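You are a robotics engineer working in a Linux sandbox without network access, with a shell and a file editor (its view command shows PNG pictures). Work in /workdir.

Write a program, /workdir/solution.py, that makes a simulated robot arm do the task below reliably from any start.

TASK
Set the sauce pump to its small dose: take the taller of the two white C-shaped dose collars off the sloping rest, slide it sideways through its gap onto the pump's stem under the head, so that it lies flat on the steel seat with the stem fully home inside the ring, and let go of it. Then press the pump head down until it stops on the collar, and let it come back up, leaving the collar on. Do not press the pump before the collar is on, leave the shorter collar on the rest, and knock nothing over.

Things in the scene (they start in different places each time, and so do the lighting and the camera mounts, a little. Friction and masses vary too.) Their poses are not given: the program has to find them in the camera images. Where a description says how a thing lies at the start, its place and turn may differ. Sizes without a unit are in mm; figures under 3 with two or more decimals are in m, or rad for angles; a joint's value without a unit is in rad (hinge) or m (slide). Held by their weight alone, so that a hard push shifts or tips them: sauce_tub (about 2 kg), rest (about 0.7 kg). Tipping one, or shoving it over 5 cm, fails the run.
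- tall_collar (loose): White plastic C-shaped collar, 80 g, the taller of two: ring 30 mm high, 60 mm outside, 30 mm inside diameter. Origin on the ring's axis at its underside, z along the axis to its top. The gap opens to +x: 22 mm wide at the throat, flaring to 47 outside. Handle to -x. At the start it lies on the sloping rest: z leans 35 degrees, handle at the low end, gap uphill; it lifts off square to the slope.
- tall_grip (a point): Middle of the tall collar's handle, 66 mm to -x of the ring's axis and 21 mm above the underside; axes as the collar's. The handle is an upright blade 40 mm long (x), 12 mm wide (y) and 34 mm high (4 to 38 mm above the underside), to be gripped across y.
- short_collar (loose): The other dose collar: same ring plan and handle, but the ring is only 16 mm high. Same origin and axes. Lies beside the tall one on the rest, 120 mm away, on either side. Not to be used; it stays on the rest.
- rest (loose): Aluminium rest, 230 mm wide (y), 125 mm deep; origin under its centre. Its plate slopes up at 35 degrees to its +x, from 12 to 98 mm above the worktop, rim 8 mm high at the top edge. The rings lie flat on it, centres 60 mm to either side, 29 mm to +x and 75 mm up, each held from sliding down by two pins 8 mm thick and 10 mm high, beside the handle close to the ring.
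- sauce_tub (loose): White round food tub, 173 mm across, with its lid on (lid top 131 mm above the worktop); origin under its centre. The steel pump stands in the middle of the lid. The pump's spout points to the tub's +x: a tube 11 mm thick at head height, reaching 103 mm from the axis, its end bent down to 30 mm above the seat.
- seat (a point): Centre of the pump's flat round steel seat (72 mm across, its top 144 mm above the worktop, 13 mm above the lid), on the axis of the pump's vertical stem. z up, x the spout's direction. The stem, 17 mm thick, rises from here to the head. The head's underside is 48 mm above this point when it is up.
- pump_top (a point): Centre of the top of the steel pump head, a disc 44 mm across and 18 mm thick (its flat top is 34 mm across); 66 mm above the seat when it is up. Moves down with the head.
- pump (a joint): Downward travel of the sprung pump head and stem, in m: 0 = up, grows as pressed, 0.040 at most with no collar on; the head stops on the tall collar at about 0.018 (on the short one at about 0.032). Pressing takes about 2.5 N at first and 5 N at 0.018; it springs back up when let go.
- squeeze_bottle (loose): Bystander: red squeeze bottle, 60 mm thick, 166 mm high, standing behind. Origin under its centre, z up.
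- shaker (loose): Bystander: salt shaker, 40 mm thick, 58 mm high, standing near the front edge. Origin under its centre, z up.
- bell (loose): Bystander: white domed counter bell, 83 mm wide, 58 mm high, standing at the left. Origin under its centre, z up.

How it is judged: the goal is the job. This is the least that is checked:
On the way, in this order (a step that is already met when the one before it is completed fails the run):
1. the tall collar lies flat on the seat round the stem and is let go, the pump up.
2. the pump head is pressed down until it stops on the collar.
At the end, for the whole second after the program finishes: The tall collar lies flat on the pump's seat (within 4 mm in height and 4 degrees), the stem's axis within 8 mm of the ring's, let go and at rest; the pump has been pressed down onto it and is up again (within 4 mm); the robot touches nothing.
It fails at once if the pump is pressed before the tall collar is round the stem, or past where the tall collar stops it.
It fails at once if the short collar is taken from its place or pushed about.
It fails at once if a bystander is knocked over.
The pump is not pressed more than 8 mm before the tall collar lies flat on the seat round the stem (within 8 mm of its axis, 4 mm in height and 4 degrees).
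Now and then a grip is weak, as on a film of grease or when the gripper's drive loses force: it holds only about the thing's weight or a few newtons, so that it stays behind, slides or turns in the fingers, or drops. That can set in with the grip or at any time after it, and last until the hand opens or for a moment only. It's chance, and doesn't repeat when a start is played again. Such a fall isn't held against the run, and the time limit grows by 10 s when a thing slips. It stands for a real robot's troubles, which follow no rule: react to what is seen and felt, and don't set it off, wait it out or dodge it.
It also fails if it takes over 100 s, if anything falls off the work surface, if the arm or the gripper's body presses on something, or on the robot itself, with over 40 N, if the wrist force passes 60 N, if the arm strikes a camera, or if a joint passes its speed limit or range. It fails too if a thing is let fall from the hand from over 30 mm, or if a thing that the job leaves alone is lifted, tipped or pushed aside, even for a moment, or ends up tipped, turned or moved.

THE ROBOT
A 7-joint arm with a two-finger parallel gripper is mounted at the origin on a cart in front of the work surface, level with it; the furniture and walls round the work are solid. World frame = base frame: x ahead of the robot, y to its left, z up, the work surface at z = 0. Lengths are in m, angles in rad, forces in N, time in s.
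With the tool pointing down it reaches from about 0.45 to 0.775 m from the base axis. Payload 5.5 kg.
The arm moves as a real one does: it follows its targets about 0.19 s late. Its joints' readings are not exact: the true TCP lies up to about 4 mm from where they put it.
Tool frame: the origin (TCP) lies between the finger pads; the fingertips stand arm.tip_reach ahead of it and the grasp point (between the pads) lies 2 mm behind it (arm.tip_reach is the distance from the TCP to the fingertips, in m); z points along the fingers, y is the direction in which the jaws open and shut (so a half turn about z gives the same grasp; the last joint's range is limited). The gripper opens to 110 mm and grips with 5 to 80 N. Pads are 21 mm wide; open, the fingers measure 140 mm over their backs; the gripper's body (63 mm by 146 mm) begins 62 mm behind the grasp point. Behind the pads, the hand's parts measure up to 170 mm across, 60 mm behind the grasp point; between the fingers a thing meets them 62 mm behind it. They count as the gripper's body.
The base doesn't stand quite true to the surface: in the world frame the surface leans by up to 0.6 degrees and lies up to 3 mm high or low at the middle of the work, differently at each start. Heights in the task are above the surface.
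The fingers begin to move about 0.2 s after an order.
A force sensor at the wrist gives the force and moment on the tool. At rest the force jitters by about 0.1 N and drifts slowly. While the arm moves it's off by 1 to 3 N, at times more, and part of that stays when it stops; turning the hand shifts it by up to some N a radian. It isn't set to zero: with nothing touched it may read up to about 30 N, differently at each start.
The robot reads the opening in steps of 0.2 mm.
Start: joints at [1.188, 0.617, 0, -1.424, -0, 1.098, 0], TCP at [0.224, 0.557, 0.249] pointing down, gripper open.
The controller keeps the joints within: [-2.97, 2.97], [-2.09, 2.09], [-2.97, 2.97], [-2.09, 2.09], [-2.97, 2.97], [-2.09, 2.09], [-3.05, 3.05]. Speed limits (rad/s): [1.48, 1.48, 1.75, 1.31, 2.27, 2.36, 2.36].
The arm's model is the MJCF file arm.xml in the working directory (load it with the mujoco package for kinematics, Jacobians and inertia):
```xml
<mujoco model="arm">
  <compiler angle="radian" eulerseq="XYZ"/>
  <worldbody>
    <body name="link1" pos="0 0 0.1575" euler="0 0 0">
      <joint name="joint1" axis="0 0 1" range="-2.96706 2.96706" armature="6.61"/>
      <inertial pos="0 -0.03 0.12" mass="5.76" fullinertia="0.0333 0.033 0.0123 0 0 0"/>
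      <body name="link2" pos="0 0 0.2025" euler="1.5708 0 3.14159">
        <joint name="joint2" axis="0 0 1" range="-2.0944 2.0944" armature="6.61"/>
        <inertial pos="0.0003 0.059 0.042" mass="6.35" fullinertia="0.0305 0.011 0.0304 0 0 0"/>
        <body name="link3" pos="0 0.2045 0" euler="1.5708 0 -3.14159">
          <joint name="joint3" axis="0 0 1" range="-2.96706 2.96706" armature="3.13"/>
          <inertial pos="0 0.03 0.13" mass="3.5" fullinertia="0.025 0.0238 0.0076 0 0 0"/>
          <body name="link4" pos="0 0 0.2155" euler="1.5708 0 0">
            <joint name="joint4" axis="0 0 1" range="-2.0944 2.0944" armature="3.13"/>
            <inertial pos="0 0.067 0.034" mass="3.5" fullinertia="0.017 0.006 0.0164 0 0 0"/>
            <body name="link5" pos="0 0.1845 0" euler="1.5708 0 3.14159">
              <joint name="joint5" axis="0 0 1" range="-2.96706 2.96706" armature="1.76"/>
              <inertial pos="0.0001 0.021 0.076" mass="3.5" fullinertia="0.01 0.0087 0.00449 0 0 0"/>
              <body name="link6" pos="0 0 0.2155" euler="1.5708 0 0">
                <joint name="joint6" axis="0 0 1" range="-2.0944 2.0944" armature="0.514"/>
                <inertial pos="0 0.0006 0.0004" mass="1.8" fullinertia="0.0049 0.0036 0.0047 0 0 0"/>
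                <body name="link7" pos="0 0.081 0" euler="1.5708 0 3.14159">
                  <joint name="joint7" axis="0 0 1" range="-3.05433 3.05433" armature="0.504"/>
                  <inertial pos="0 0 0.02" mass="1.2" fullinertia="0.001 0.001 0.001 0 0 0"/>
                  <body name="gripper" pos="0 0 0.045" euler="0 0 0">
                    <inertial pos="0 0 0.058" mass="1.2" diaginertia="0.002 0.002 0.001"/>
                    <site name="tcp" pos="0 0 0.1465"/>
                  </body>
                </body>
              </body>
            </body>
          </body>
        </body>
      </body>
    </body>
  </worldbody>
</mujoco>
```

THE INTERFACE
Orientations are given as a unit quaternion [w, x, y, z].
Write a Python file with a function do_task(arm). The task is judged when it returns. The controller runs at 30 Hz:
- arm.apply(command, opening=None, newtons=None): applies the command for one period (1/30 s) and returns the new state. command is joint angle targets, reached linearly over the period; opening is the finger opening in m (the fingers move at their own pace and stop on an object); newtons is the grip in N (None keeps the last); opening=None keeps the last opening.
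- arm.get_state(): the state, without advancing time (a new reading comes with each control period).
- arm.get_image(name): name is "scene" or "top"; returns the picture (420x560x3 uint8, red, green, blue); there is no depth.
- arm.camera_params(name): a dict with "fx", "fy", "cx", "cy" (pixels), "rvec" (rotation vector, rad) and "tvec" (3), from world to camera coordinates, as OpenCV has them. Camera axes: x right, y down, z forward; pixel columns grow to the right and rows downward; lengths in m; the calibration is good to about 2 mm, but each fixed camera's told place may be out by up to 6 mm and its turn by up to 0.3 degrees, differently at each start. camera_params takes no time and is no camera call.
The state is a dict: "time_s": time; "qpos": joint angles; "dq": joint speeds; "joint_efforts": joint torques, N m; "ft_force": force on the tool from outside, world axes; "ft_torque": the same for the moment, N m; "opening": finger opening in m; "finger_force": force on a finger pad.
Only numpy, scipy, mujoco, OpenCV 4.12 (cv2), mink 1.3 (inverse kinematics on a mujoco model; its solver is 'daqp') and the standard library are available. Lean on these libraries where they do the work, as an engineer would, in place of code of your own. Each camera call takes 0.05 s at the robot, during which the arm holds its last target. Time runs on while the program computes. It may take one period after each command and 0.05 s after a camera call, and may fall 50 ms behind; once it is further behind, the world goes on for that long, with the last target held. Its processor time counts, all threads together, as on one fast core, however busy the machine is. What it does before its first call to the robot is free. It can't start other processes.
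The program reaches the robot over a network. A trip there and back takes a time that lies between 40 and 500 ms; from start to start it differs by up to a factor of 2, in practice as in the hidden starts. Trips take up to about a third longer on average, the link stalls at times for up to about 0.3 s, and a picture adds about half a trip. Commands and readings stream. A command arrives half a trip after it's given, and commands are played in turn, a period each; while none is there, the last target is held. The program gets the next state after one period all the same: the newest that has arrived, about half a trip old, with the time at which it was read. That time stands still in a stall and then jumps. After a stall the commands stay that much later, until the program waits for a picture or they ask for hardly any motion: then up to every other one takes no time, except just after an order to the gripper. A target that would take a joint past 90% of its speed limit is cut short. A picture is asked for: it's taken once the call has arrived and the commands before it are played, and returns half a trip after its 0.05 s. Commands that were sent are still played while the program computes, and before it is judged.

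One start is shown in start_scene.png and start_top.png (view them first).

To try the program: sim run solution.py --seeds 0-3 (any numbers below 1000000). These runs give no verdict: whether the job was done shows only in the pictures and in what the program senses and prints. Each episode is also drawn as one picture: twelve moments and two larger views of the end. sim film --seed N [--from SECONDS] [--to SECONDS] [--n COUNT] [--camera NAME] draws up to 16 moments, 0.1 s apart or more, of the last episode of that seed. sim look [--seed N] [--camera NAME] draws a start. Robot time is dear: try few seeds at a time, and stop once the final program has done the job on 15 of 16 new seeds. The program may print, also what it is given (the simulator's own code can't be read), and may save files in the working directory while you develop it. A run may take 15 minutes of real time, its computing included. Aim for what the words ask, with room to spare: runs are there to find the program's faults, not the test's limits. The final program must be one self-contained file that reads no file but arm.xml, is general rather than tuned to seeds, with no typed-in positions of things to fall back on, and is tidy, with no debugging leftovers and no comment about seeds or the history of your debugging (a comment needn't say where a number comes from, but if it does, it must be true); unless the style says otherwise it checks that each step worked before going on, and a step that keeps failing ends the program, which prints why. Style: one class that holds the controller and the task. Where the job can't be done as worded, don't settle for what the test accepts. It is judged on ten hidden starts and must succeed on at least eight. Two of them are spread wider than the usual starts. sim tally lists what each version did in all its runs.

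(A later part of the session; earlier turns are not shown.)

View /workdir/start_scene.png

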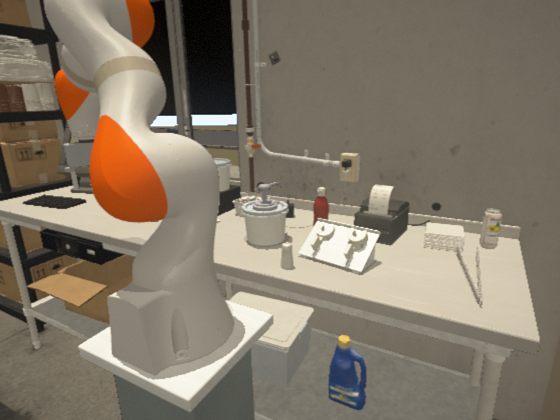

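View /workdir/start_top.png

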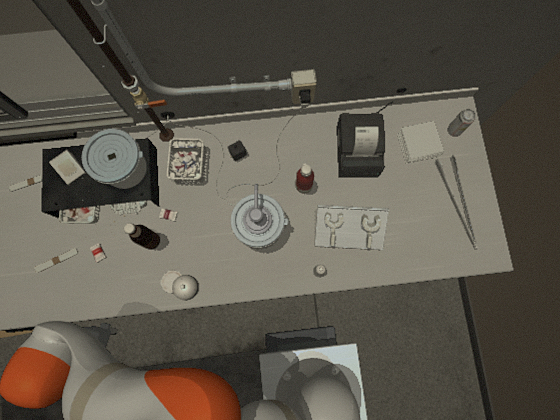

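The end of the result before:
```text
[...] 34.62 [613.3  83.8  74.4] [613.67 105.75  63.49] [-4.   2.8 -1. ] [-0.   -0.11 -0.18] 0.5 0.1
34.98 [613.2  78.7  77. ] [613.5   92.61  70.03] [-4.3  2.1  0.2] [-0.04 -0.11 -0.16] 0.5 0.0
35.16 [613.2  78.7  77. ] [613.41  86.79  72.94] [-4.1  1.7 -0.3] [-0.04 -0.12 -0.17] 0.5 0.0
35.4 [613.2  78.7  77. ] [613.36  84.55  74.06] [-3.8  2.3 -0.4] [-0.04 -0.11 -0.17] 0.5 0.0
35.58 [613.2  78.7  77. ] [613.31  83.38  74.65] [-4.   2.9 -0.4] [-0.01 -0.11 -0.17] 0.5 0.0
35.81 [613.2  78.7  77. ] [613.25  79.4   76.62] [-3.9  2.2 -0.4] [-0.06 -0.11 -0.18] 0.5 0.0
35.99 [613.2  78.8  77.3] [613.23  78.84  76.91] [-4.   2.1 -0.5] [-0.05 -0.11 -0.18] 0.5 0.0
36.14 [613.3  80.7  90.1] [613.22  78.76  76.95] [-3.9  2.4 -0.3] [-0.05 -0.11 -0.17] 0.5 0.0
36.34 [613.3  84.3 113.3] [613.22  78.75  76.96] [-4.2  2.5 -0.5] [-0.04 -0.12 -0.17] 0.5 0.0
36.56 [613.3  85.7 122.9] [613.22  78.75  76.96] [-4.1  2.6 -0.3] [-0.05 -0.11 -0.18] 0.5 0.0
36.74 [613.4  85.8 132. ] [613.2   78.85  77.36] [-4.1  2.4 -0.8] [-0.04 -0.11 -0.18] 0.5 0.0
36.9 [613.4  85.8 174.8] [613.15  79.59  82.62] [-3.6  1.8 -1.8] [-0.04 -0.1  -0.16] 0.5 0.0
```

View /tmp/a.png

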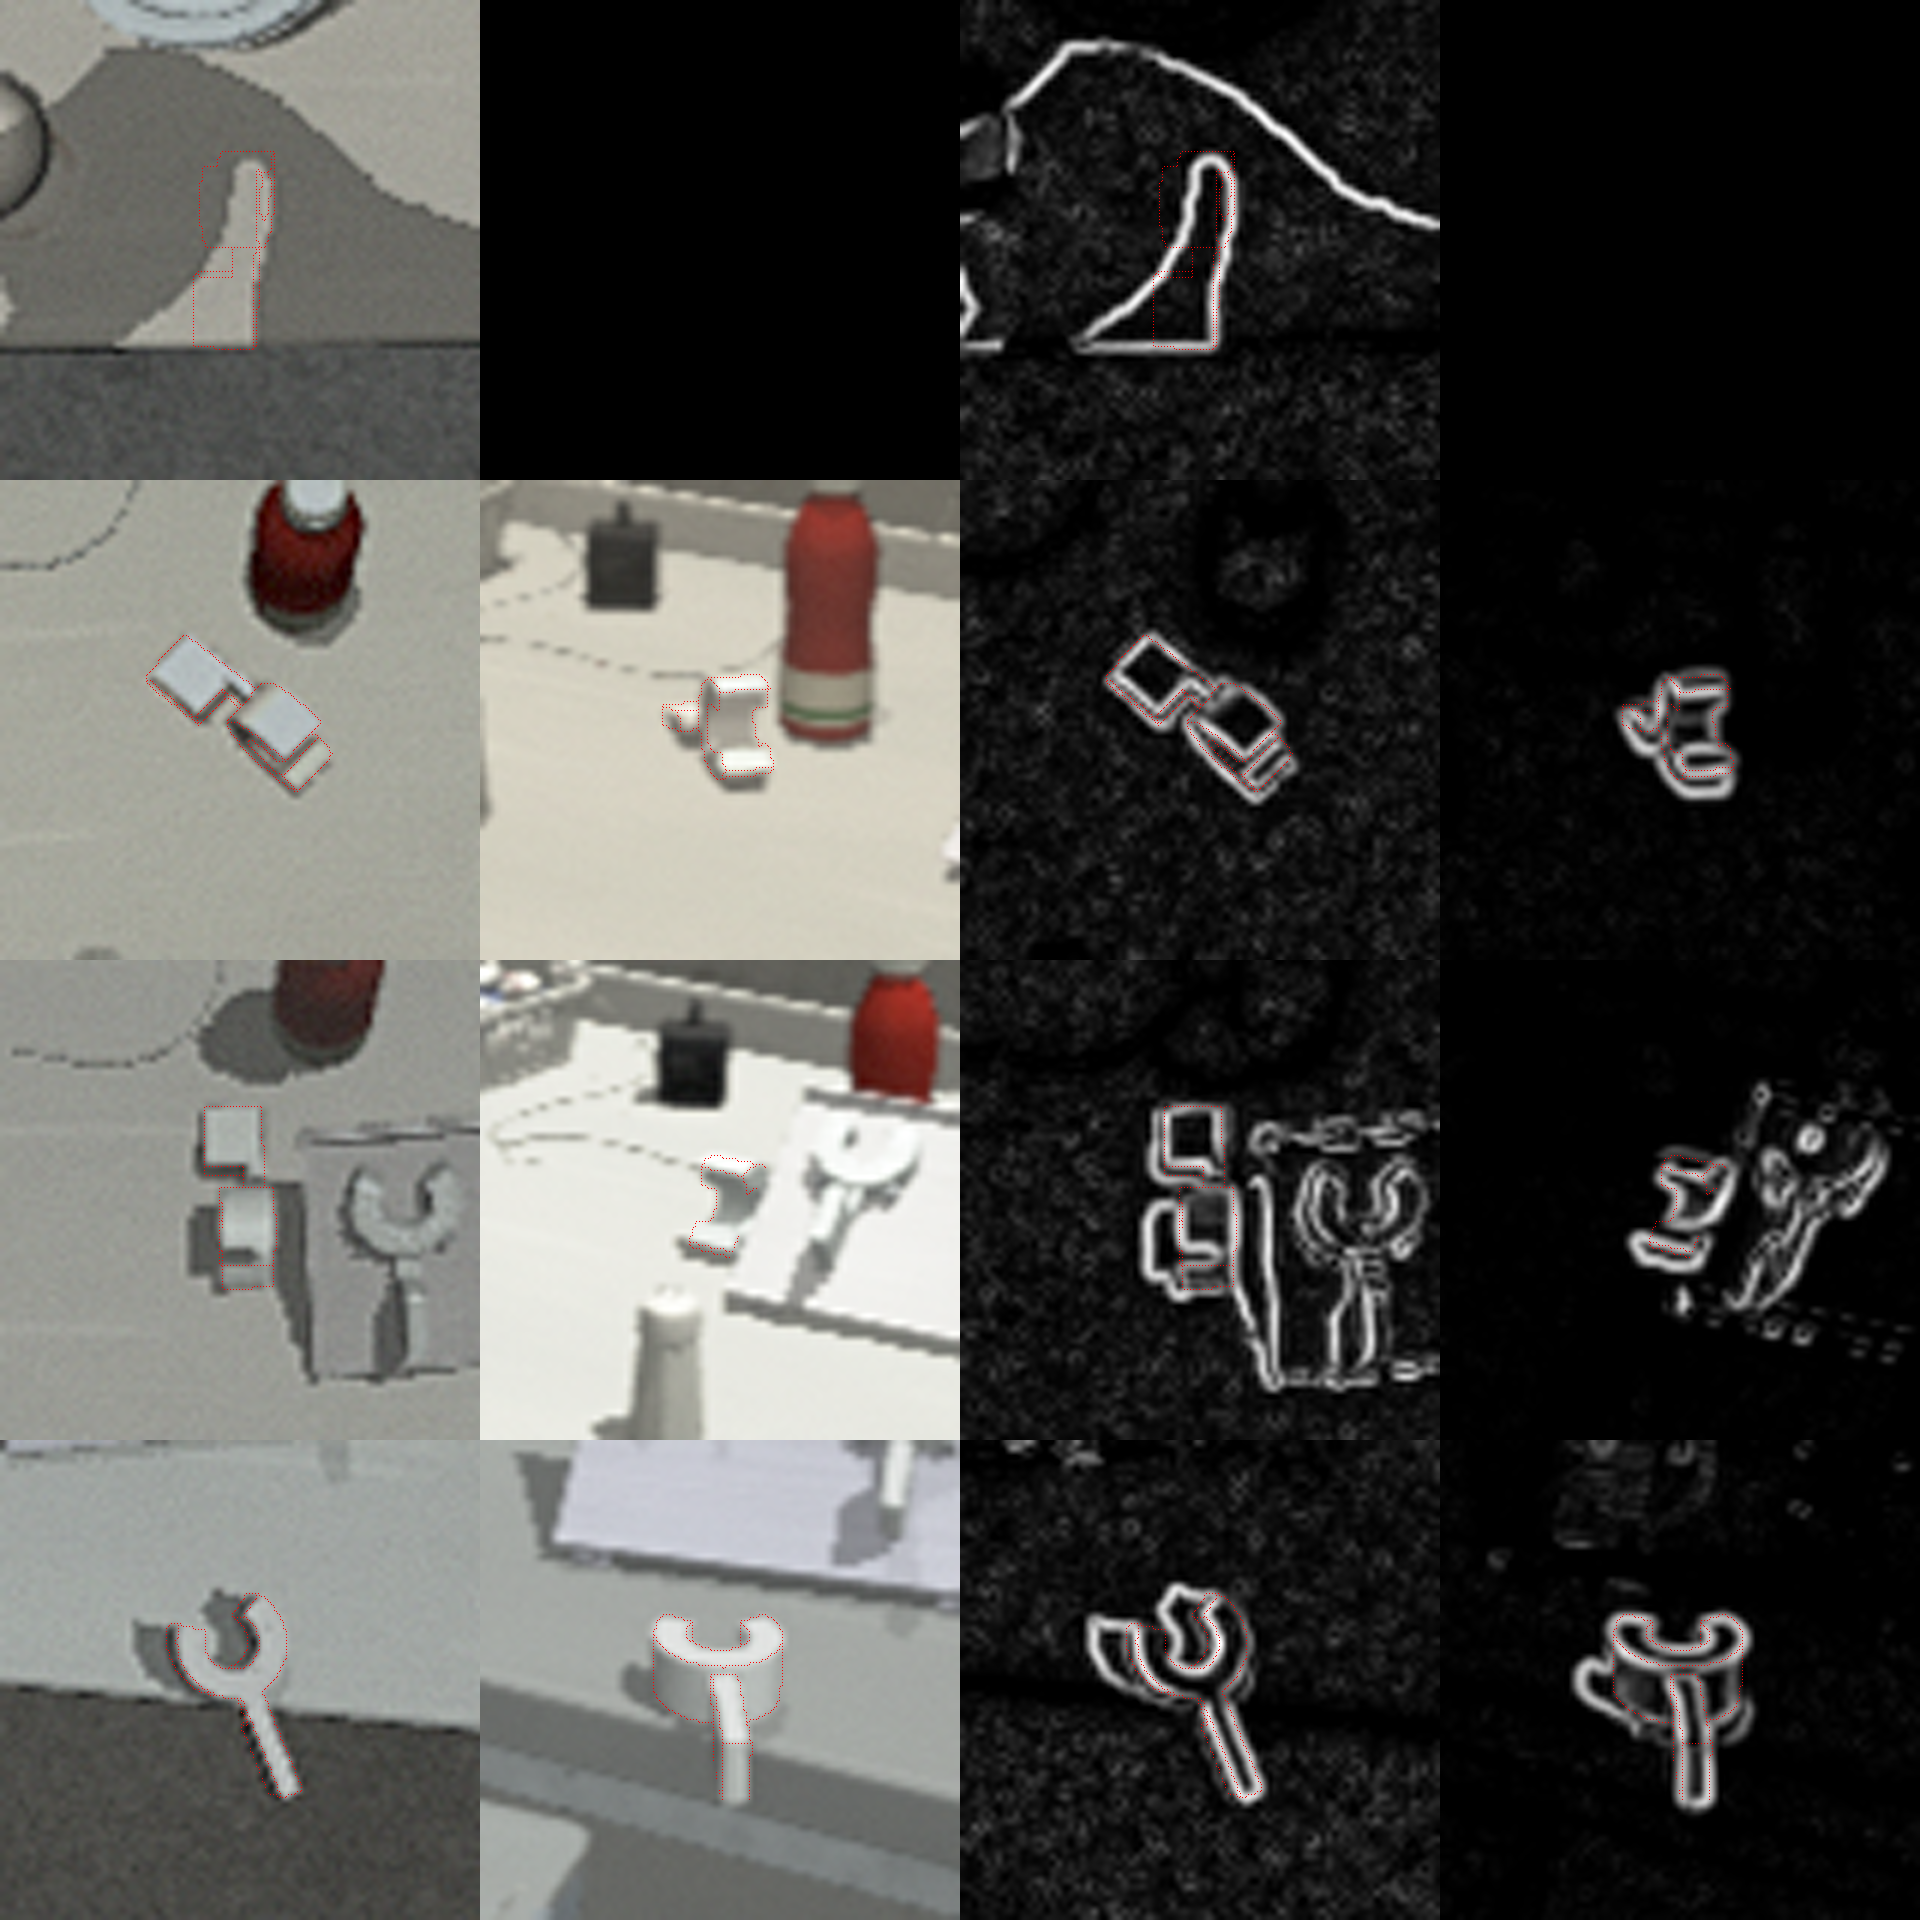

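```bash
cd /workdir; PYTHONPATH=dev python - <<'E'
from ed import Ed
s=open('solution.py').read()
def cut(a,b): return s[s.index(a):s.index(b)]
with Ed() as rep:
    rep(cut("    def push_over(","    def is_seated("),'''    def topple(self, grip):
        """Set a collar that is held by its ring down so tilted that it falls on its underside."""
        self.say("the collar stood on its side; laying it flat")
        flat, T = self.plan_toppling(grip)
        if not self.travel(shifted(T, 0.05 * Z), grip):
            return None
        self.line(shifted(T, 0.01 * Z), 0.06)
        self.feel(shifted(T, -0.003 * Z), 0.004, 1.5, self.arrive())
        self.move_fingers(OPEN)
        self.line(self.tool() @ pose(-0.04 * Z), 0.05)
        self.line(shifted(self.tool(), 0.04 * Z), 0.12)
        return flat

''')
    rep(cut("    def plan_push(","    # ---- Motion ----"),'''    def plan_toppling(self, grip):
        """Where a collar that is held on its side will lie, and the tool frame to release it at."""
        collar = self.tool() @ np.linalg.inv(grip)
        roll = np.copysign(np.pi / 2, collar[2, 1])
        for spot, turn in itertools.product(self.free_spots()[:120:4], np.radians(np.arange(0, 360, 45))):
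            flat = self.on_table(spot, heading(spot) + turn) @ pose(0.03 * X)
            leaning = flat @ turn_about(-np.sign(roll) * 0.03 * Y, roll / 2 * X)
            T = leaning @ pose(rotvec=-np.sign(roll) * SIDE_PITCH * -Z) @ grip
            if self.workable([shifted(T, 0.05 * Z), T, T @ pose(-0.04 * Z)], 0.004) and self.has_room(flat):
                return flat, T
        raise RuntimeError("there is no room to lay the collar down")

    def has_room(self, collar):
        self.put_collar(collar)
        return self.gap(["tall"], ["rest", "tub", "bottle", "shaker"]) > 0.025

''')
    rep('''                if self.workable([above[0], *frames[::3], above[1]], 0.002):
                    self.put_collar(flat)
                    if self.gap(["tall"], ["rest", "tub", "bottle", "shaker"]) > 0.025:
                        return flat, frames
''','''                if self.workable([above[0], *frames[::3], above[1]], 0.002) and self.has_room(flat):
                    return flat, frames
''')
    rep("-np.sign(roll) * SIDE_PITCH * -Z","np.sign(roll) * SIDE_PITCH * Z")
    rep("np.radians(-16) * Y","-SIDE_PITCH * Y")
    rep("SEAT_Z = 0.144\n","SIDE_PITCH = np.radians(16)  # of a collar that stands on its ring's edge and its handle's end\nSEAT_Z = 0.144\n")
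    rep("BLADE = 0.012 ","RING = 0.030            # height of the tall ring\nBLADE = 0.012 ")
    rep("OPEN = 0.044            # finger opening round the handle\n","PLAY = 0.032            # how much wider than what they are to hold the fingers open\nOPEN = BLADE + PLAY\n")
    rep('''    def fitting_frame(''','''    @staticmethod
    def ring_grip_frame(up, lean, flip):
        """The tool across the ring's height, on the arm of the C that is up (+1 or -1 in y)."""
        arm = pose(RING / 2 * Z, up * np.radians(105) * Z) @ pose(0.021 * X, lean * Z)
        return arm @ pose(rotvec=np.pi / 2 * X) @ pose(rotvec=-np.pi / 2 * Y) @ pose(PAD_BEHIND_TCP * Z, flip * Z)

    @staticmethod
    def width(grip):
        """The thickness of what a grip holds."""
        return RING if abs(grip[2, 1]) > 0.7 else BLADE

    def fitting_frame(''')
    rep(cut("        leans = [*range(0, 30, 5)","        if fallback is None:"),'''        if abs(collar[2, 1]) > 0.8:
            grips = [self.ring_grip_frame(np.sign(collar[2, 1]), np.sign(collar[2, 1]) * lean, flip)
                     for lean in np.radians([-30, -15, -45, 0, -60, 15]) for flip in (0, np.pi)]
        else:
            leans = [*range(0, 30, 5), *range(28, 53, 2), *range(-10, -221, -10)]
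            grips = [self.grip_frame(lean, flip) for lean in np.radians(leans) for flip in (0, np.pi)]
        fallback = None
        for grip in grips:
            frames = self.lift_frames(collar, grip)
            frames += [shifted(frames[1], z * Z) for z in np.arange(0.05, 0.22 - frames[1][2, 3], 0.035)]
            if (angle_between(frames[0][:3, 2], -Z) < np.radians(46)
                    and self.workable(frames, 0.003, self.width(grip) + PLAY)):
                if self.plan_fitting(grip, 0.006):
                    return grip
                fallback = grip if fallback is None else fallback
''')
    rep('''        best = heading(self.seat()[:3, 3] - self.eye("scene"))''','''        if angle_between(grip[:3, 2], -Z) > np.radians(53):
            return None
        best = heading(self.seat()[:3, 3] - self.eye("scene"))''')
    rep("self.tool_at(q, BLADE) @","self.tool_at(q, self.width(grip)) @")
    rep('''        self.put_collar(collar)
        self.travel(shifted(self.lift''','''        width = self.width(grip)
        self.set_fingers(width + PLAY)
        self.put_collar(collar)
        self.travel(shifted(self.lift''')
    rep("if self.take_hold(free, zero, least_weight):","if self.take_hold(free, width, zero, least_weight):")
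    rep("def take_hold(self, free, zero, least_weight):","def take_hold(self, free, width, zero, least_weight):")
    rep('''            missed = abs(self.state["opening"] - BLADE) > 0.003
            self.move_fingers(OPEN)
''','''            missed = abs(self.state["opening"] - width) > 0.003
            self.move_fingers(width + PLAY)
''')
    rep('return abs(self.state["opening"] - BLADE) < 0.003 and','return abs(self.state["opening"] - width) < 0.003 and')
    rep("on the way to the handle","on the way to the collar");rep("the handle slid out","the collar slid out");rep("no firm hold of the handle","no firm hold of the collar")
    rep("Close on the handle and lift it","Close on the collar and lift it");rep("Take the collar by its handle; return","Take the collar; return")
    rep('''            if abs(collar[2, 1]) > 0.8:
                self.push_over(collar)
                expected = None
            else:
                grip = self.pick(collar, recheck=attempt == 0)
                expected = collar if grip is None else self.deliver(grip)
                if expected is None:
                    self.say("the collar has dropped")
''','''            grip = self.pick(collar, recheck=attempt == 0)
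            if grip is None:
                expected = collar
            else:
                expected = self.deliver(grip) if self.width(grip) == BLADE else self.topple(grip)
            if expected is None:
                self.say("the collar has dropped")
''')
E
sed -i 's/lambda s,r,f,z,w:/lambda s,r,f,wd,z,w:/' dev/wrap.py
cat > dev/t10.py <<'E'
from pv import *
from solution import pose,X,Y,Z
np.set_printoptions(suppress=True,precision=3)
D,t,view=load('data/run_84043.pkl');view(-1)
for roll in(np.pi/2,-np.pi/2):
    C=t.on_table((.55,0.02),1.)@pose(.03*Z,-S.SIDE_PITCH*Y)@pose(rotvec=roll*X);G=t.plan_pick(C);T=C@G;print(T,T[:3,3]-C[:3,3]);t.command=t.solve(T)
    flat,R=t.plan_toppling(G);L=R@np.linalg.inv(G);print(np.linalg.inv(flat)@L);t.put_collar(L);print('gap',t.gap(['tall'],['table']));t.tool_at(t.solve(R),.044);print(t.gap(['hand'],['table']),R[:3,2])
E
python dev/t10.py
```

```text
[[ 0.54   0.841  0.009  0.557]
 [ 0.841 -0.54   0.014  0.003]
 [ 0.017  0.    -1.     0.047]
 [ 0.     0.     0.     1.   ]] [ 0.007 -0.017  0.016]
[[ 0.961 -0.276 -0.    -0.   ]
 [ 0.195  0.68  -0.707 -0.009]
 [ 0.195  0.68   0.707  0.021]
 [ 0.     0.     0.     1.   ]]
gap 1.1998945261236516e-06
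0.009789283384719717 [-0.004 -0.708 -0.706]
[[-0.54  -0.841  0.009  0.532]
 [-0.841  0.54   0.014  0.019]
 [-0.017 -0.    -1.     0.047]
 [ 0.     0.     0.     1.   ]] [-0.018 -0.001  0.016]
[[ 0.961  0.276  0.    -0.   ]
 [-0.195  0.68   0.707  0.009]
 [ 0.195 -0.68   0.707  0.021]
 [ 0.     0.     0.     1.   ]]
gap 1.2013755660740533e-06
0.009789284911601276 [ 0.038  0.706 -0.708]
```

```bash
cd /workdir; (cat solution.py dev/wrap.py dev/inject2.py; echo "AT,WIDTH=125,.011992") > dev/try2.py; sim run dev/try2.py --seeds 4,21 | grep -v 'feel'| cut -c1-210
```

```text
seed 4: ran (102.45 s, 2.62 s of it while the program computed)
  peaks (forces smoothed over 0.04 s; joint_speed as a share of its limit): {'wrist_N': 37.83, 'joint_speed': 0.72}
  printed:
      1.2 s  the tall collar is the right one
      5.8 s    [plan_pick] lean -0 at [ 0.57  -0.392] tub [0.477 0.237]
     16.7 s    [take_hold] True carried [0.45 0.22 0.72]
    INJECT 18.925
    gone 20.2333
    force 0.0
     21.6 s  the collar has dropped
     25.3 s    [locate_collar] [587.5  38.3  31.1] [ -29.  -121.4 -124.6] rel None [0.67, 0.22, 0.18, 0.18, 0.5, 0.39, 0.29, 0.77, 0.66, 0.58, 0.52, 0.46, 0.37]
     25.3 s    [plan_pick] lean 90 at [0.588 0.038] tub [0.476 0.235]
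     35.2 s  the pads press with 3 N and carry 0.5 N; putting the collar back
     38.2 s    [take_hold] False carried [ 0.17  0.47 -0.26]
     42.2 s    [take_hold] True carried [-0.03 -0.13  0.65]
     42.9 s  the collar stood on its side; laying it flat
     59.9 s    [locate_collar] [585.   70.3   1.1] [0.000e+00 1.000e-01 1.534e+02] rel [ 1.  -2.6  0. ] [ 0.  -0.  13.8] [0.73]
     59.9 s    [plan_pick] lean -0 at [0.585 0.07 ] tub [0.476 0.235]
     70.0 s  the pads press with 3 N and carry 0.4 N; putting the collar back
     73.1 s    [take_hold] False carried [-0.05  0.57 -0.34]
     77.0 s    [take_hold] True carried [ 0.28 -0.36  0.79]
     81.2 s    [see_grip] [0. 0. 0.] [0. 0. 0.] [0.53]
     94.4 s    [slide_on] True yaw 95 pitch 0
    100.4 s    [locate_collar] [474.8 233.8 145.5] [ 0.   0.  94.5] rel [-2.6  0.4 -0. ] [-0.  -0.  -0.1] [0.57]
    100.4 s  the collar is on the seat
    Giving up: dev timeout.
    data/run_84043.pkl [('tt', 0.1, -0.1), ('sr', -0.1, 0.1), ('tt', -0.1, 0.0), ('st', 0.4, 0.1), ('th', 0.0, -0.1), ('sh', 0.2, 0.0), ('sh', -0.2, -0.1)]
    WEAK 14.8 73.7 199
seed 21: ran (100.86 s, 2.25 s of it while the program computed)
  peaks (forces smoothed over 0.04 s; joint_speed as a share of its limit): {'wrist_N': 11.11, 'joint_speed': 0.72}
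  printed:
      1.4 s  the tall collar is the right one
      5.5 s    [plan_pick] lean -0 at [ 0.637 -0.19 ] tub [0.469 0.367]
     16.4 s    [take_hold] True carried [-0.25  0.    0.7 ]
    INJECT 18.6167
    gone 19.8583
    force 0.0
     21.5 s  the collar has dropped
     25.5 s    [locate_collar] [404.1 124.5  33.4] [-109.5  135.8    6.6] rel None [1.08, 1.07, 1.07, 1.07, 0.27, 0.31, 0.28, 1.09, 1.08, 1.09, 1.06, 1.05, 1.07]
     25.5 s    [plan_pick] lean -150 at [0.404 0.125] tub [0.469 0.365]
     35.0 s    [take_hold] True carried [ 0.17 -0.04  0.75]
     35.8 s  laying the collar down to take it afresh
     56.3 s    [locate_collar] [451.3 209.9   1.3] [-0.1  0.  82.5] rel [-2.9  0.5  0. ] [-0.   0.   0.3] [0.9]
     56.3 s    [plan_pick] lean -0 at [0.451 0.21 ] tub [0.469 0.365]
     65.8 s    [take_hold] True carried [ 0.01 -0.12  0.29]
     69.4 s    [see_grip] [0. 0. 0.] [0. 0. 0.] [0.51]
     84.7 s    [slide_on] True yaw 99 pitch 0
     90.7 s    [locate_collar] [467.2 363.4 144.7] [-1.000e-01  0.000e+00  1.035e+02] rel [-1.8  1.7  0. ] [-0.   0.   4.5] [0.81]
     90.7 s  the collar is on the seat
    Giving up: dev timeout.
    data/run_42283.pkl [('tt', 0.0, -0.0), ('sr', -0.1, 0.1), ('tt', -0.0, -0.0), ('th', 0.0, 0.1), ('sh', 0.2, -0.1), ('sh', -0.1, 0.1)]
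    WEAK 19.2 91.8 250
seed 4 drawn, picture: /workdir/pics/film_69_4.png
seed 21 drawn, picture: /workdir/pics/film_69_21.png
2 run
```

```bash
cd /workdir; python - <<'E'
import pickle,numpy as np
D=pickle.load(open('data/run_84043.pkl','rb'));F=np.array([l[3]['ft_force'] for l in D['log']]);t=np.array([l[3]['time_s'] for l in D['log']]);n=np.linalg.norm(F-F[0],axis=1);print([(round(a,1),round(b)) for a,b in zip(t,n) if b>12][::4])
E
PYTHONPATH=dev python - <<'E'
from ed import Ed
with Ed() as rep:
    rep('''        self.line(shifted(T, 0.01 * Z), 0.06)
        self.feel(shifted(T, -0.003 * Z), 0.004, 1.5, self.arrive())
''','''        self.line(shifted(T, 0.005 * Z), 0.06)
        self.feel(T, 0.0015, 1.5, self.arrive())
''')
    rep("2.6 * steepest","2.4 * steepest")
    rep('''            if not self.play(leg, 0.45 + distance / 0.4, None if grip is None else self.lost):
''','''            if not self.play(leg, 0.4 + distance / speed, stop):
''')
    rep('''        for leg in legs:
''','''        speed, stop = (0.55, None) if grip is None else (0.37, self.lost)
        for leg in legs:
''')
    rep('''            if not self.feel(at(0.0005, 0.002), 0.003, 1.5, zero):
                self.feel(at(0.0005, -0.004), 0.0012, 1.5, zero)
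''','''            seat = (self.feel(at(0, 0.002), 0.003, 1.5, zero)
                    or self.feel(at(0, -0.004), 0.0012, 1.5, zero))
            self.felt_seat = seat is not None and self.state["finger_force"] > 0.7 * GRIP
''')
    rep("at(0.0005, HOVER - 0.001)","at(0, HOVER - 0.001)")
    rep("return self.fitting_frame(way, grip, x, z, side)","return self.fitting_frame(way, grip, x + 0.001, z, side)")
    rep('''        self.side = 1
''','''        self.side = 1
        self.felt_seat = False
''')
    rep('''            self.put_collar(pose(-Z) if expected is None else expected)
''','''            self.put_collar(pose(-Z) if expected is None else expected)
            if self.felt_seat and self.state["time_s"] > LATE:
                self.say("the collar was felt to reach the seat; there is no time for a picture")
                return
            self.felt_seat = False
''')
    rep("BORDER = 100 ","LATE = 79               # seconds; after this, a last look would leave no time to press\nBORDER = 100 ")
E
cat solution.py; awk 'length>105{print FILENAME": "FNR": "length}' solution.py
```

```text
[(np.float64(50.5), 16), (np.float64(50.7), 31), (np.float64(50.9), 35), (np.float64(51.0), 37), (np.float64(51.1), 38), (np.float64(51.2), 29), (np.float64(94.7), 12), (np.float64(94.8), 13)]
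"""Fit the tall dose collar to the sauce pump and press the pump once.

Things are found by matching the edges of a rendered model to the pictures. Sightings of the
hand tie the two cameras to the arm. Contacts are approached slowly under a force guard. A collar
that slips is laid on the worktop, and one that is lost is looked for; then it is taken afresh.

Lengths are in metres, except in the shapes of build_model, which are in millimetres.
"""
import itertools
from types import SimpleNamespace

import cv2
import mink
import mujoco
import numpy as np
from scipy.optimize import least_squares, minimize
from scipy.spatial.transform import Rotation

RATE = 30
CAMERAS = ("top", "scene")
JOINT_RANGE = np.array([2.97, 2.09, 2.97, 2.09, 2.97, 2.09, 3.05]) - 0.01
JOINT_SPEED = np.array([1.48, 1.48, 1.75, 1.31, 2.27, 2.36, 2.36])
SLOPE = np.radians(35)
SIDE_PITCH = np.radians(16)  # of a collar that stands on its ring's edge and its handle's end
SEAT_Z = 0.144
HEAD_TOP = 0.066        # above the seat
STROKE = 0.018          # the head's travel down to the tall collar
RING = 0.030            # height of the tall ring
BLADE = 0.012           # thickness of the handle
PAD_BEHIND_TCP = 0.002
HORN = 0.0186           # how far the tips of the C stand ahead of the ring's axis
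WEIGHT = 0.8            # of the collar, newtons
GRIP = 25               # newtons
LOOSE_GRIP = 6          # newtons; lets the collar pivot between the pads
PLAY = 0.032            # how much wider than what they are to hold the fingers open
OPEN = BLADE + PLAY
HOVER = 0.006           # the collar's height above the seat while it slides on
STANDOFF = 0.044        # distance from the stem at which the sliding starts
MATCH = 0.3             # least edge match that counts as seeing a thing
SURE = 0.5              # edge match that needs no search for a better one
LATE = 79               # seconds; after this, a last look would leave no time to press
BORDER = 100            # pixels of padding round a picture
MIDDLE = (0.55, 0, 0)   # where search templates are rendered
X, Y, Z = np.eye(3)
OBSTACLES = ["table", "rest", "tub", "short", "bottle", "shaker"]
GROUPS = ["arm", "hand", "tall", *OBSTACLES]


def pose(position=(0, 0, 0), rotvec=(0, 0, 0)):
    T = np.eye(4)
    T[:3, :3] = cv2.Rodrigues(np.array(rotvec, float))[0]
    T[:3, 3] = position
    return T


def transform(T, points):
    return np.asarray(points) @ T[:3, :3].T + T[:3, 3]


def shifted(T, offset):
    return pose(offset) @ T


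def turn_about(point, rotvec):
    return pose(point, rotvec) @ pose(-np.asarray(point))


def turn_between(A, B):
    return Rotation.from_matrix(B[:3, :3] @ A[:3, :3].T).as_rotvec()


def between(A, B, share):
    """The frame that lies the given share of the way from A to B."""
    turned = turn_about(A[:3, 3], share * turn_between(A, B)) @ A
    return shifted(turned, share * (B - A)[:3, 3])


def angle_between(a, b):
    return np.arctan2(np.linalg.norm(np.cross(a, b)), np.dot(a, b))


def unit(vector):
    return vector / np.linalg.norm(vector)


def heading(vector):
    return np.arctan2(vector[1], vector[0])


def wrapped(angle):
    return (angle + np.pi) % (2 * np.pi) - np.pi


def edge_field(image, blur):
    """Gradient of a many-channel image: its size, and its doubled direction (free of sign)."""
    smooth = cv2.GaussianBlur(image, (0, 0), blur)
    gx, gy = (cv2.Sobel(smooth, -1, *order, scale=1 / 8) for order in ((1, 0), (0, 1)))
    xx, yy, xy = (np.einsum("ijk,ijk->ij", a, b) / image.shape[2]
                  for a, b in ((gx, gx), (gy, gy), (gx, gy)))
    size = np.sqrt(xx + yy + 1e-9)
    return size, np.dstack([xx - yy, 2 * xy]) / (size * size)[..., None]


def build_model():
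    """The arm with a simple skin, and the things of the task as freely placed bodies."""
    spec = mujoco.MjSpec.from_file("arm.xml")
    # The native routine can give a distance of 0 for shapes that are apart.
    spec.option.disableflags |= mujoco.mjtDisableBit.mjDSBL_NATIVECCD
    kind = mujoco.mjtGeom

    def add(body, group, shade=0.5, **geom):
        body.add_geom(group=GROUPS.index(group), rgba=[shade] * 3 + [1], contype=0, conaffinity=0,
                      density=0, **geom)

    def box(body, group, low, high, frame=np.eye(4), **more):
        low, high = np.array(low) / 1000, np.array(high) / 1000
        add(body, group, type=kind.mjGEOM_BOX, size=np.abs(high - low) / 2,
            pos=transform(frame, (low + high) / 2),
            quat=Rotation.from_matrix(frame[:3, :3]).as_quat(scalar_first=True), **more)

    def rod(body, group, radius, start, end, shape=kind.mjGEOM_CYLINDER, **more):
        add(body, group, type=shape, size=[radius / 1000, 0, 0],
            fromto=np.r_[start, end] / 1000, **more)

    def hull(body, group, corners, **more):
        name = f"hull{len(spec.meshes)}"
        spec.add_mesh(name=name, uservert=np.ravel(corners) / 1000)
        add(body, group, type=kind.mjGEOM_MESH, meshname=name, **more)

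    def lathe(body, group, profile, **more):
        turn = np.linspace(0, 2 * np.pi, 32, endpoint=False)
        hull(body, group, [(r * np.cos(a), r * np.sin(a), z) for r, z in profile for a in turn],
             **more)

    def thing(name):
        return spec.worldbody.add_body(name=name, mocap=True, pos=-Z)

    for link, radius, end in (("link1", 105, (0, 0, 200)), ("link2", 90, (0, 420, 0)),
                              ("link4", 80, (0, 400, 0)), ("link6", 70, (0, 20, 0))):
        rod(spec.body(link), "arm", radius, (0, 0, 0), end, kind.mjGEOM_CAPSULE)
    rod(spec.body("link7"), "arm", 48, (0, 0, -20), (0, 0, 45))

    palm = spec.body("gripper").add_body(name="palm", pos=[0, 0, 0.1465])
    rod(palm, "hand", 31.5, (0, 0, -146.5), (0, 0, -136.5), shade=0)
    hull(palm, "hand", [np.array(sign) * ((22.5, 71, 33.5) + 2.5 * axis) - (0, 0, 100.5)
                        for sign in itertools.product((1, -1), repeat=3) for axis in np.eye(3)])
    for name, side in (("left", 1), ("right", -1)):
        finger = palm.add_body(name=name)
        box(finger, "hand", (-10.5, 0, -16), (10.5, 3 * side, 11), shade=0)
        box(finger, "hand", (-9, 3 * side, -53), (9, 14 * side, 11), shade=0.7)
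        box(finger, "hand", (-11, 3 * side, -64), (11, 30 * side, -53))

    for name, height in (("tall", 30), ("short", 16)):
        collar = thing(name)
        rims = [[(r * np.cos(a), r * np.sin(a)) for a in np.linspace(gap, 2 * np.pi - gap, 15)]
                for r, gap in ((15, np.arcsin(11 / 15)), (30, np.arcsin(23.5 / 30)))]
        for i in range(14):
            hull(collar, name, [(*xy, z) for rim in rims for xy in rim[i:i + 2]
                                for z in (0, height)], shade=1)
        box(collar, name, (-46, -6, 4), (-28, 6, 16), shade=1)
        box(collar, name, (-86, -6, 4), (-46, 6, 38), shade=1)

    rest, plate = thing("rest"), pose((0, 0, 0.055), -SLOPE * Y)
    box(rest, "rest", (-73.5, -114.5, -4), (73.5, 114.5, 0), plate)
    box(rest, "rest", (69.5, -114.5, 0), (73.5, 114.5, 8), plate)

    tub = thing("tub")
    lathe(tub, "tub", ((68.5, 0), (78.5, 119)), shade=1)
    lathe(tub, "tub", ((83.5, 119), (83.5, 131)))
    rod(tub, "tub", 43.5, (0, 0, 130), (0, 0, 134), shade=0.1)
    rod(tub, "tub", 36, (0, 0, 134), (0, 0, 144), shade=0.1)
    rod(tub, "tub", 8.5, (0, 0, 144), (0, 0, 192), shade=0.1)
    lathe(tub, "tub", ((17, 192), (22, 197), (22, 205), (17, 210)), shade=0.1)
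    rod(tub, "tub", 5.5, (0, 0, 201), (92, 0, 201), kind.mjGEOM_CAPSULE, shade=0.1)
    rod(tub, "tub", 5.5, (92, 0, 201), (98, 0, 179), kind.mjGEOM_CAPSULE, shade=0.1)

    rod(thing("bottle"), "bottle", 35, (0, 0, 0), (0, 0, 166))
    lathe(thing("shaker"), "shaker", ((20, 0), (14, 50), (9, 58)), shade=1)
    box(thing("table"), "table", (200, -1000, -40), (1000, 1000, 0))
    return spec.compile()


class PumpTask:
    """The controller, the perception and the task."""

    def __init__(self, arm):
        self.arm = arm
        self.model = build_model()
        self.data = mujoco.MjData(self.model)
        self.group = np.array(GROUPS)[self.model.geom_group]
        self.solver = mink.Configuration(self.model)
        self.tool_task = mink.FrameTask("tcp", "site", position_cost=1.0, orientation_cost=0.3)
        self.posture_task = mink.PostureTask(self.model, 0.003 * np.array([0, 0, 1, 0, 1, 0, 0]))
        self.posture_task.set_target(np.zeros(7))
        self.limits = [mink.ConfigurationLimit(self.model, min_distance_from_limits=0.02)]
        self.state = arm.get_state()
        self.command = np.array(self.state["qpos"])
        self.opening = self.state["opening"]
        self.order = ()
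        self.lens = {name: arm.camera_params(name) for name in CAMERAS}
        self.told = {name: pose(p["tvec"], p["rvec"]) for name, p in self.lens.items()}
        self.sightings = []
        self.first = {}
        self.side = 1
        self.felt_seat = False
        self.yaw = dict(rest=0.0, tub=0.0)
        self.adopt(np.zeros(26))

    # ---- The model of the world ----

    def put(self, name, T):
        index = self.model.body(name).mocapid[0]
        self.data.mocap_pos[index] = T[:3, 3]
        self.data.mocap_quat[index] = Rotation.from_matrix(T[:3, :3]).as_quat(scalar_first=True)
        mujoco.mj_kinematics(self.model, self.data)

    def tool_at(self, q, opening=None):
        """Pose the model's arm and return its tool frame."""
        if opening is not None:
            self.model.body("left").pos[1] = opening / 2
            self.model.body("right").pos[1] = -opening / 2
        self.data.qpos[:] = q
        mujoco.mj_kinematics(self.model, self.data)
        T = pose(self.data.site_xpos[0])
        T[:3, :3] = self.data.site_xmat[0].reshape(3, 3)
        return T

    def on_table(self, xy, yaw=0.0):
        """The frame of a thing that stands on the worktop."""
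        height, roll, pitch = self.table
        z = height + roll * xy[1] - pitch * (xy[0] - 0.55)
        return pose((xy[0], xy[1], z), (roll, pitch, 0)) @ pose(rotvec=yaw * Z)

    def standing(self, name):
        return self.on_table(self.xy[name], self.yaw[name])

    @staticmethod
    def slot(rest, side):
        return rest @ pose((0.029, 0.06 * side, 0.075), -SLOPE * Y)

    def seat(self, yaw=0.0):
        return self.on_table(self.xy["tub"], yaw) @ pose(SEAT_Z * Z)

    def put_collar(self, T):
        self.put("tall", T)

    def put_tub(self, T):
        self.put("tub", T)

    def put_rest(self, rest):
        self.put("rest", rest)
        self.put("tall", self.slot(rest, self.side))
        self.put("short", self.slot(rest, -self.side))

    # ---- Calibration ----

    def adopt(self, estimate):
        """Take over an estimate of the cameras', joints' and table's errors and of the places."""
        self.estimate = estimate
        top, scene, self.joint_error, self.table, rest, tub = np.split(estimate, (6, 12, 19, 22, 24))
        self.camera = {name: pose(error[:3], error[3:]) @ self.told[name]
                       for name, error in zip(CAMERAS, (top, scene))}
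        self.xy = dict(rest=rest, tub=tub)

    def calibrate(self):
        """Bundle adjustment: the least errors that explain all sightings so far."""
        spread = np.r_[2 * (3 * [0.003] + 3 * [0.0026]), 7 * [0.002], 0.002, 0.005, 0.005, 4 * [1]]

        def residuals(scaled):
            self.adopt(scaled * spread)
            misses = [(self.project(s.camera, transform(s.frame(), s.anchor)) - s.pixel) / s.noise
                      for s in self.sightings]
            return np.concatenate([scaled[:22], *misses])

        fit = least_squares(residuals, self.estimate / spread, loss="soft_l1", f_scale=2.5,
                            x_scale="jac", ftol=1e-4, max_nfev=15)
        self.adopt(fit.x * spread)
        self.put("table", self.on_table((0, 0)))
        self.put("tub", self.standing("tub"))
        self.put("rest", self.standing("rest"))
        self.put("short", self.slot(self.standing("rest"), -self.side))

    def sight(self, view, groups, frame, reach, noise):
        """Measure where in a picture a posed part of the model is, and note it if it is clear."""
        edges = self.edges(view.camera, groups)
        if len(edges.points) < 100:
            return False
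        centre = edges.points.mean(0)
        motion, score = self.slide(view, edges, reach)
        if score < MATCH:
            return False
        self.sightings.append(SimpleNamespace(
            camera=view.camera, frame=frame, anchor=transform(np.linalg.inv(frame()), centre),
            pixel=self.project(view.camera, transform(motion, centre)), noise=noise, groups=groups))
        return True

    def sight_hand(self, view):
        """Recalibrate on the hand, if the picture shows it."""
        def frame():
            return self.tool_at(view.q + self.joint_error, view.opening)

        frame()
        seen = self.sight(view, ["hand"], frame, reach=6, noise=0.25)
        self.calibrate()
        return seen

    # ---- Pictures and edge matching ----

    def look(self, camera):
        """Take a picture; its edge field is kept at twice the resolution."""
        image = self.arm.get_image(camera)
        self.state = self.arm.get_state()
        large = cv2.resize(image.astype(np.float32), None, fx=2, fy=2, interpolation=cv2.INTER_CUBIC)
        size, direction = edge_field(large, 1.0)
        strength = size / (cv2.GaussianBlur(size, (0, 0), 4) + 1.5)
        return SimpleNamespace(camera=camera, image=image, large=large, size=size,
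                               field=direction * strength[..., None], coarse=None,
                               q=np.array(self.state["qpos"]), opening=self.state["opening"])

    def eye(self, camera):
        return np.linalg.inv(self.camera[camera])[:3, 3]

    def project(self, camera, points):
        p, lens = transform(self.camera[camera], points), self.lens[camera]
        return p[..., :2] / p[..., 2:] * (lens["fx"], lens["fy"]) + (lens["cx"], lens["cy"])

    def rays(self, camera, pixels):
        lens = self.lens[camera]
        flat = (pixels - np.array([lens["cx"], lens["cy"]])) / (lens["fx"], lens["fy"])
        rays = np.concatenate([flat, np.ones_like(flat[..., :1])], -1) @ self.camera[camera][:3, :3]
        return rays / np.linalg.norm(rays, axis=-1, keepdims=True)

    def on_plane(self, camera, pixels, point, normal):
        eye, rays = self.eye(camera), self.rays(camera, pixels)
        return eye + rays * ((point - eye) @ normal / (rays @ normal))[..., None]

    def at_height(self, camera, pixels, z):
        return self.on_plane(camera, pixels, z * Z, Z)

    def cast(self, camera, rays, groups):
        count = rays.size // 3
        geom, depth, normal = np.empty(count, np.int32), np.empty(count), np.empty(3 * count)
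        self.model.geom_group[:] = np.isin(self.group, list(groups))
< truncated lines 345-971 >
...straight([T])
        return self.play(path, length / speed + 0.25, stop)

    def column(self, T, q, height):
        """The joint path from q on which the tool rises from T to a height, as far as it can."""
        rise = height - T[2, 3]
        solved = (self.solve(shifted(T, z * Z), q) for z in np.linspace(0, rise, 1 + max(0, int(rise / 0.02)))[1:])
        return np.array([q, *(step for step in solved if step is not None)])

    def travel(self, T, grip=None):
        """Move the tool to T through free space; return False if the held collar is lost.

        A held collar is carried high enough to clear the rest even if it swings down."""
        start, goal, here = self.command + self.joint_error, self.solve(T), self.tool()
        if goal is None:
            raise RuntimeError("a pose is out of reach")

        def room(q):
            if grip is None:
                self.tool_at(q, max(self.state["opening"], self.opening))
                return self.gap(["arm", "hand"], [*OBSTACLES, "tall"])
            self.put_collar(self.tool_at(q, self.width(grip)) @ np.linalg.inv(grip))
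            return self.gap(["arm", "hand", "tall"], OBSTACLES)

        heights = (0, 0.21, 0.27, 0.33) if grip is None else (0.21, 0.27, 0.33)
        tight = min(0.003, room(start), room(goal)) - 0.001
        for margin, height in itertools.product((0.01, tight), heights):
            up, down = self.column(here, start, height), self.column(T, goal, height)[::-1]
            legs = [leg for leg in (up, np.linspace(up[-1], down[0], 20), down) if len(leg) > 1]
            if all(room(q) > margin for q in np.concatenate(legs)[1:-1]):
                break
        else:
            raise RuntimeError("there is no clear way to the next pose")
        speed, stop = (0.55, None) if grip is None else (0.37, self.lost)
        for leg in legs:
            distance = np.linalg.norm(self.tool_at(leg[0])[:3, 3] - self.tool_at(leg[-1])[:3, 3])
            if not self.play(leg, 0.4 + distance / speed, stop):
                return False
        return True

    def feel(self, T, lead, limit, zero, yield_=True):
        """Creep straight to T, until the wrist force differs from zero by limit.

        The target never runs more than lead ahead of the readings, which bounds the force however
        late they come. Returns None, or the contact: its force and the tool positions read just
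        before and after it. If yield_ is set, the arm then goes back to where it was felt."""
        start = self.tool()[:3, 3]
        path, length = self.straight([T])
        direction = (T[:3, 3] - start) / length
        sent, before, touching = 0.0, start, []
        for _ in range(round((3 + 2 * length / lead) * RATE)):
            place = self.tool_at(self.state["qpos"] + self.joint_error)[:3, 3]
            force = self.state["ft_force"] - zero
            reached = (place - start) @ direction
            if np.linalg.norm(force) < limit:
                before, touching = place, []
                if reached > length - min(2e-4, lead / 2):
                    return None
                sent = np.clip(reached + lead, sent, min(length, sent + 2.5 * lead / RATE))
            else:
                touching.append((force, place, self.state["qpos"] + self.joint_error))
                if len(touching) == 3:
                    if yield_:
                        self.play([self.command + self.joint_error, touching[0][2]], 0.2)
                    return SimpleNamespace(force=force, before=before, after=touching[0][1])
            self.tick(self.along(path, sent / length))
        return None

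    # ---- The steps ----

    def say(self, text):
        print(f"{self.state['time_s']:5.1f} s  {text}")

    def show_hand(self):
        """Hold the hand out, tilted, for the top camera."""
        self.set_fingers(OPEN)
        self.line(shifted(self.tool(), 0.07 * Z), 0.25)
        for turn in (0.25, 0.4, 0.1):
            bearing = heading(self.xy["tub"]) - turn
            self.travel(pose(rotvec=bearing * Z) @ pose((0.69, 0, 0.29), np.radians(120) * Y))
            if self.sight_hand(self.still_look("top")):
                return
        raise RuntimeError("the hand is not to be seen from above")

    def pick(self, collar, recheck):
        """Take the collar; return the grip, or None if it did not come along."""
        grip = self.plan_pick(collar)
        width = self.width(grip)
        self.set_fingers(width + PLAY)
        self.put_collar(collar)
        self.travel(shifted(self.lift_frames(collar, grip)[1], 0.05 * Z))
        if recheck:
            on_rest = np.linalg.inv(self.standing("rest")) @ collar
            self.sight_hand(self.still_look("scene"))
            collar = self.standing("rest") @ on_rest
        grasp, free, *away = self.lift_frames(collar, grip)
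        self.line(shifted(grasp, 0.028 * Z), 0.08)
        for least_weight in (0.35 * WEIGHT, -WEIGHT):
            zero = self.arrive(0.3)
            if self.feel(grasp, 0.018, 4, zero):
                self.say("the fingers met something on the way to the collar")
                break
            if self.take_hold(free, width, zero, least_weight):
                if all(self.line(T, 0.1, self.lost) for T in away):
                    return grip
                self.say("the collar slid out of the fingers")
                return None
            missed = abs(self.state["opening"] - width) > 0.003
            self.move_fingers(width + PLAY)
            if missed:
                break
        self.line(shifted(self.tool(), 0.06 * Z), 0.1)
        return None

    def take_hold(self, free, width, zero, least_weight):
        """Close on the collar and lift it to free; put it back unless the hold feels sound."""
        def sound():
            return abs(self.state["opening"] - width) < 0.003 and self.state["finger_force"] > 0.7 * GRIP

        grasp = self.tool()
        self.move_fingers(0, GRIP)
        if not sound():
            self.say("the fingers have no firm hold of the collar")
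            return False
        self.line(free, 0.035)
        force = self.arrive(0.3)
        carried = (zero - force)[2]
        if sound() and carried > least_weight:
            return True
        self.say(f"the pads press with {self.state['finger_force']:.0f} N and carry "
                 f"{carried:.1f} N; putting the collar back")
        if not self.lost():
            self.feel(grasp, 0.004, 2, force)
        return False

    def deliver(self, grip):
        """Carry the collar to the pump and fit it, or else lay it down.

        Returns where the collar should now be, or None if it has been lost."""
        for _ in range(3):
            way = self.plan_fitting(grip, 0.005) or self.plan_fitting(grip, 0.002)
            if way is None:
                break
            if not self.travel(self.plan_showing(way, grip), grip):
                return None
            view = self.still_look("scene")
            if self.lost():
                return None
            self.sight_hand(view)
            seen = self.see_grip(view, grip)
            turned = angle_between(seen[:3, 2], grip[:3, 2])
            slid = np.linalg.norm((seen - grip)[:3, 3])
            if turned > np.radians(4) or slid > 0.006:
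                self.say(f"the collar has turned {np.degrees(turned):.0f} degrees "
                         f"and slid {1000 * slid:.0f} mm in the fingers")
                grip = seen
                if turned > np.radians(20) or slid > 0.012:
                    break
                continue
            # The picture is about as good as what was known before it, so meet half way.
            grip = between(grip, seen, 0.5)
            if self.slide_on(way, grip):
                self.let_go(-0.03 * self.seat(way.yaw)[:3, 0])
                return self.seat(way.yaw)
            if self.lost():
                return None
        return self.lay_down(grip)

    def slide_on(self, way, grip):
        """Slide the collar round the stem and lower it on to the seat; if blocked, back out."""
        side, axes = 0.0, self.seat(way.yaw)[:3, :3]

        def at(x, z):
            return self.fitting_frame(way, grip, x + 0.001, z, side)

        path, length = self.straight([at(-STANDOFF - 0.004, 0.045), at(-STANDOFF, HOVER + 0.003)])
        self.play(path, 0.3 + length / 0.08)
        zero = self.arrive()
        contact = self.feel(at(-STANDOFF + 0.004, HOVER), 0.006, 1.5, zero)
        contact = contact or self.feel(at(-0.019, HOVER), 0.012, 1.5, zero)
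        for _ in range(0 if contact else 4):
            contact = self.feel(at(-0.008, HOVER), 0.0035, 1.5, zero)
            if contact is None or self.lost():
                break
            ahead, across, up = contact.force @ axes
            if abs(across) < 0.25 * abs(ahead) or abs(up) > np.hypot(ahead, across):
                break
            self.say("the stem is off the middle of the gap; stepping sideways")
            self.line(shifted(self.tool(), -0.004 * axes[:, 0]), 0.02)
            side += np.copysign(0.0025, across)
            self.line(shifted(self.tool(), np.copysign(0.0025, across) * axes[:, 1]), 0.02)
            zero = self.arrive()
        contact = contact or self.feel(at(0, HOVER - 0.001), 0.006, 1.5, zero)
        if contact is None and not self.lost():
            seat = (self.feel(at(0, 0.002), 0.003, 1.5, zero)
                    or self.feel(at(0, -0.004), 0.0012, 1.5, zero))
            self.felt_seat = seat is not None and self.state["finger_force"] > 0.7 * GRIP
            return True
        self.say("the collar does not slide on; backing out")
        depth = (self.tool() - at(-STANDOFF - 0.01, HOVER))[:3, 3] @ axes[:, 0]
        self.line(shifted(self.tool(), -depth * axes[:, 0]), 0.04)
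        self.line(at(-0.06, 0.06), 0.08)
        return False

    def let_go(self, retreat=0.0):
        self.hold(0.2)
        self.move_fingers(OPEN)
        if self.state["opening"] < OPEN - 0.005:
            raise RuntimeError("the fingers do not open")
        self.line(shifted(self.tool(), 0.075 * Z + retreat), 0.12)

    def lay_down(self, grip):
        """Lay the collar flat on the worktop; return where, or None if it is lost on the way."""
        self.say("laying the collar down to take it afresh")
        flat, frames = self.plan_laying(grip)
        if not self.travel(shifted(frames[0], 0.05 * Z), grip):
            return None
        self.line(shifted(frames[0], 0.02 * Z), 0.06)
        zero = self.arrive()
        self.set_fingers(0, LOOSE_GRIP if len(frames) > 1 else GRIP)
        self.feel(shifted(frames[0], -0.003 * Z), 0.005, 1.5, zero)
        if len(frames) > 1:
            early = (self.tool() - frames[0])[2, 3] - 0.001
            shares = np.linspace(1, 0, len(frames))
            path, length = self.straight([shifted(T, share * early * Z)
                                          for T, share in zip(frames[1:], shares[1:])])
            self.play(path, 0.5 + length / 0.05,
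                      lambda: np.linalg.norm(self.state["ft_force"] - zero) > 15)
        self.let_go()
        self.put_collar(flat)
        return flat

    def topple(self, grip):
        """Set a collar that is held by its ring down so tilted that it falls on its underside."""
        self.say("the collar stood on its side; laying it flat")
        flat, T = self.plan_toppling(grip)
        if not self.travel(shifted(T, 0.05 * Z), grip):
            return None
        self.line(shifted(T, 0.005 * Z), 0.06)
        self.feel(T, 0.0015, 1.5, self.arrive())
        self.move_fingers(OPEN)
        self.line(self.tool() @ pose(-0.04 * Z), 0.05)
        self.line(shifted(self.tool(), 0.04 * Z), 0.12)
        return flat

    def is_seated(self, collar):
        stem = transform(np.linalg.inv(collar), self.seat()[:3, 3])
        return (np.linalg.norm(stem[:2]) < 0.0065 and stem[0] < 0.005 and abs(stem[2]) < 0.004
                and angle_between(collar[:3, 2], Z) < np.radians(6))

    def fit_collar(self):
        collar = self.slot(self.standing("rest"), self.side)
        for attempt in range(6):
            grip = self.pick(collar, recheck=attempt == 0)
            if grip is None:
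                expected = collar
            else:
                expected = self.deliver(grip) if self.width(grip) == BLADE else self.topple(grip)
            if expected is None:
                self.say("the collar has dropped")
            self.put_collar(pose(-Z) if expected is None else expected)
            if self.felt_seat and self.state["time_s"] > LATE:
                self.say("the collar was felt to reach the seat; there is no time for a picture")
                return
            self.felt_seat = False
            collar = self.find_collar(expected)
            if self.is_seated(collar):
                return
        raise RuntimeError("the collar is still not on the seat after six tries")

    def press(self):
        """Press the head down to its stop with the closed fingers and let it come back up."""
        down = self.seat(heading(self.xy["tub"])) @ pose(rotvec=np.pi * Y)
        top = shifted(down, (HEAD_TOP + self.arm.tip_reach) * Z)

        def below(place, depth):
            return shifted(top, (place[2] - top[2, 3] - depth) * Z)

        self.set_fingers(0)
        self.travel(shifted(top, 0.03 * Z))
        for _ in range(2):
            self.line(shifted(top, 0.005 * Z), 0.08)
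            zero = self.arrive()
            head = self.feel(shifted(top, -0.007 * Z), 0.004, 1.3, zero)
            stop = None
            if head:
                self.line(below(head.before, STROKE - 0.0015), 0.02)
                self.arrive(0.05)
                stop = self.feel(below(head.after, STROKE + 0.0015), 0.0006, 8, zero, yield_=False)
            if stop:
                self.hold(0.3)
                self.line(below(head.after, 0.002), 0.025)
                followed = (self.arrive() - zero)[2] > 1
                self.line(shifted(top, 0.04 * Z), 0.06)
                self.hold(0.3)
                if not followed:
                    raise RuntimeError("the head did not come back up")
                self.say(f"the head stopped after {1000 * (head.after - stop.after)[2]:.1f} mm "
                         "and is up again")
                return
        self.line(shifted(top, 0.04 * Z), 0.05)
        raise RuntimeError("the head was not felt to stop on the collar")

    def run(self):
        self.survey()
        self.say(f"the tall collar is the {'left' if self.side > 0 else 'right'} one")
        self.show_hand()
        self.fit_collar()
        self.say("the collar is on the seat")
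        self.press()


def do_task(arm):
    try:
        PumpTask(arm).run()
    except RuntimeError as reason:
        print(f"Giving up: {reason}.")
solution.py: 348: 107
solution.py: 758: 114
solution.py: 847: 106
solution.py: 878: 106
solution.py: 882: 108
solution.py: 976: 115
```

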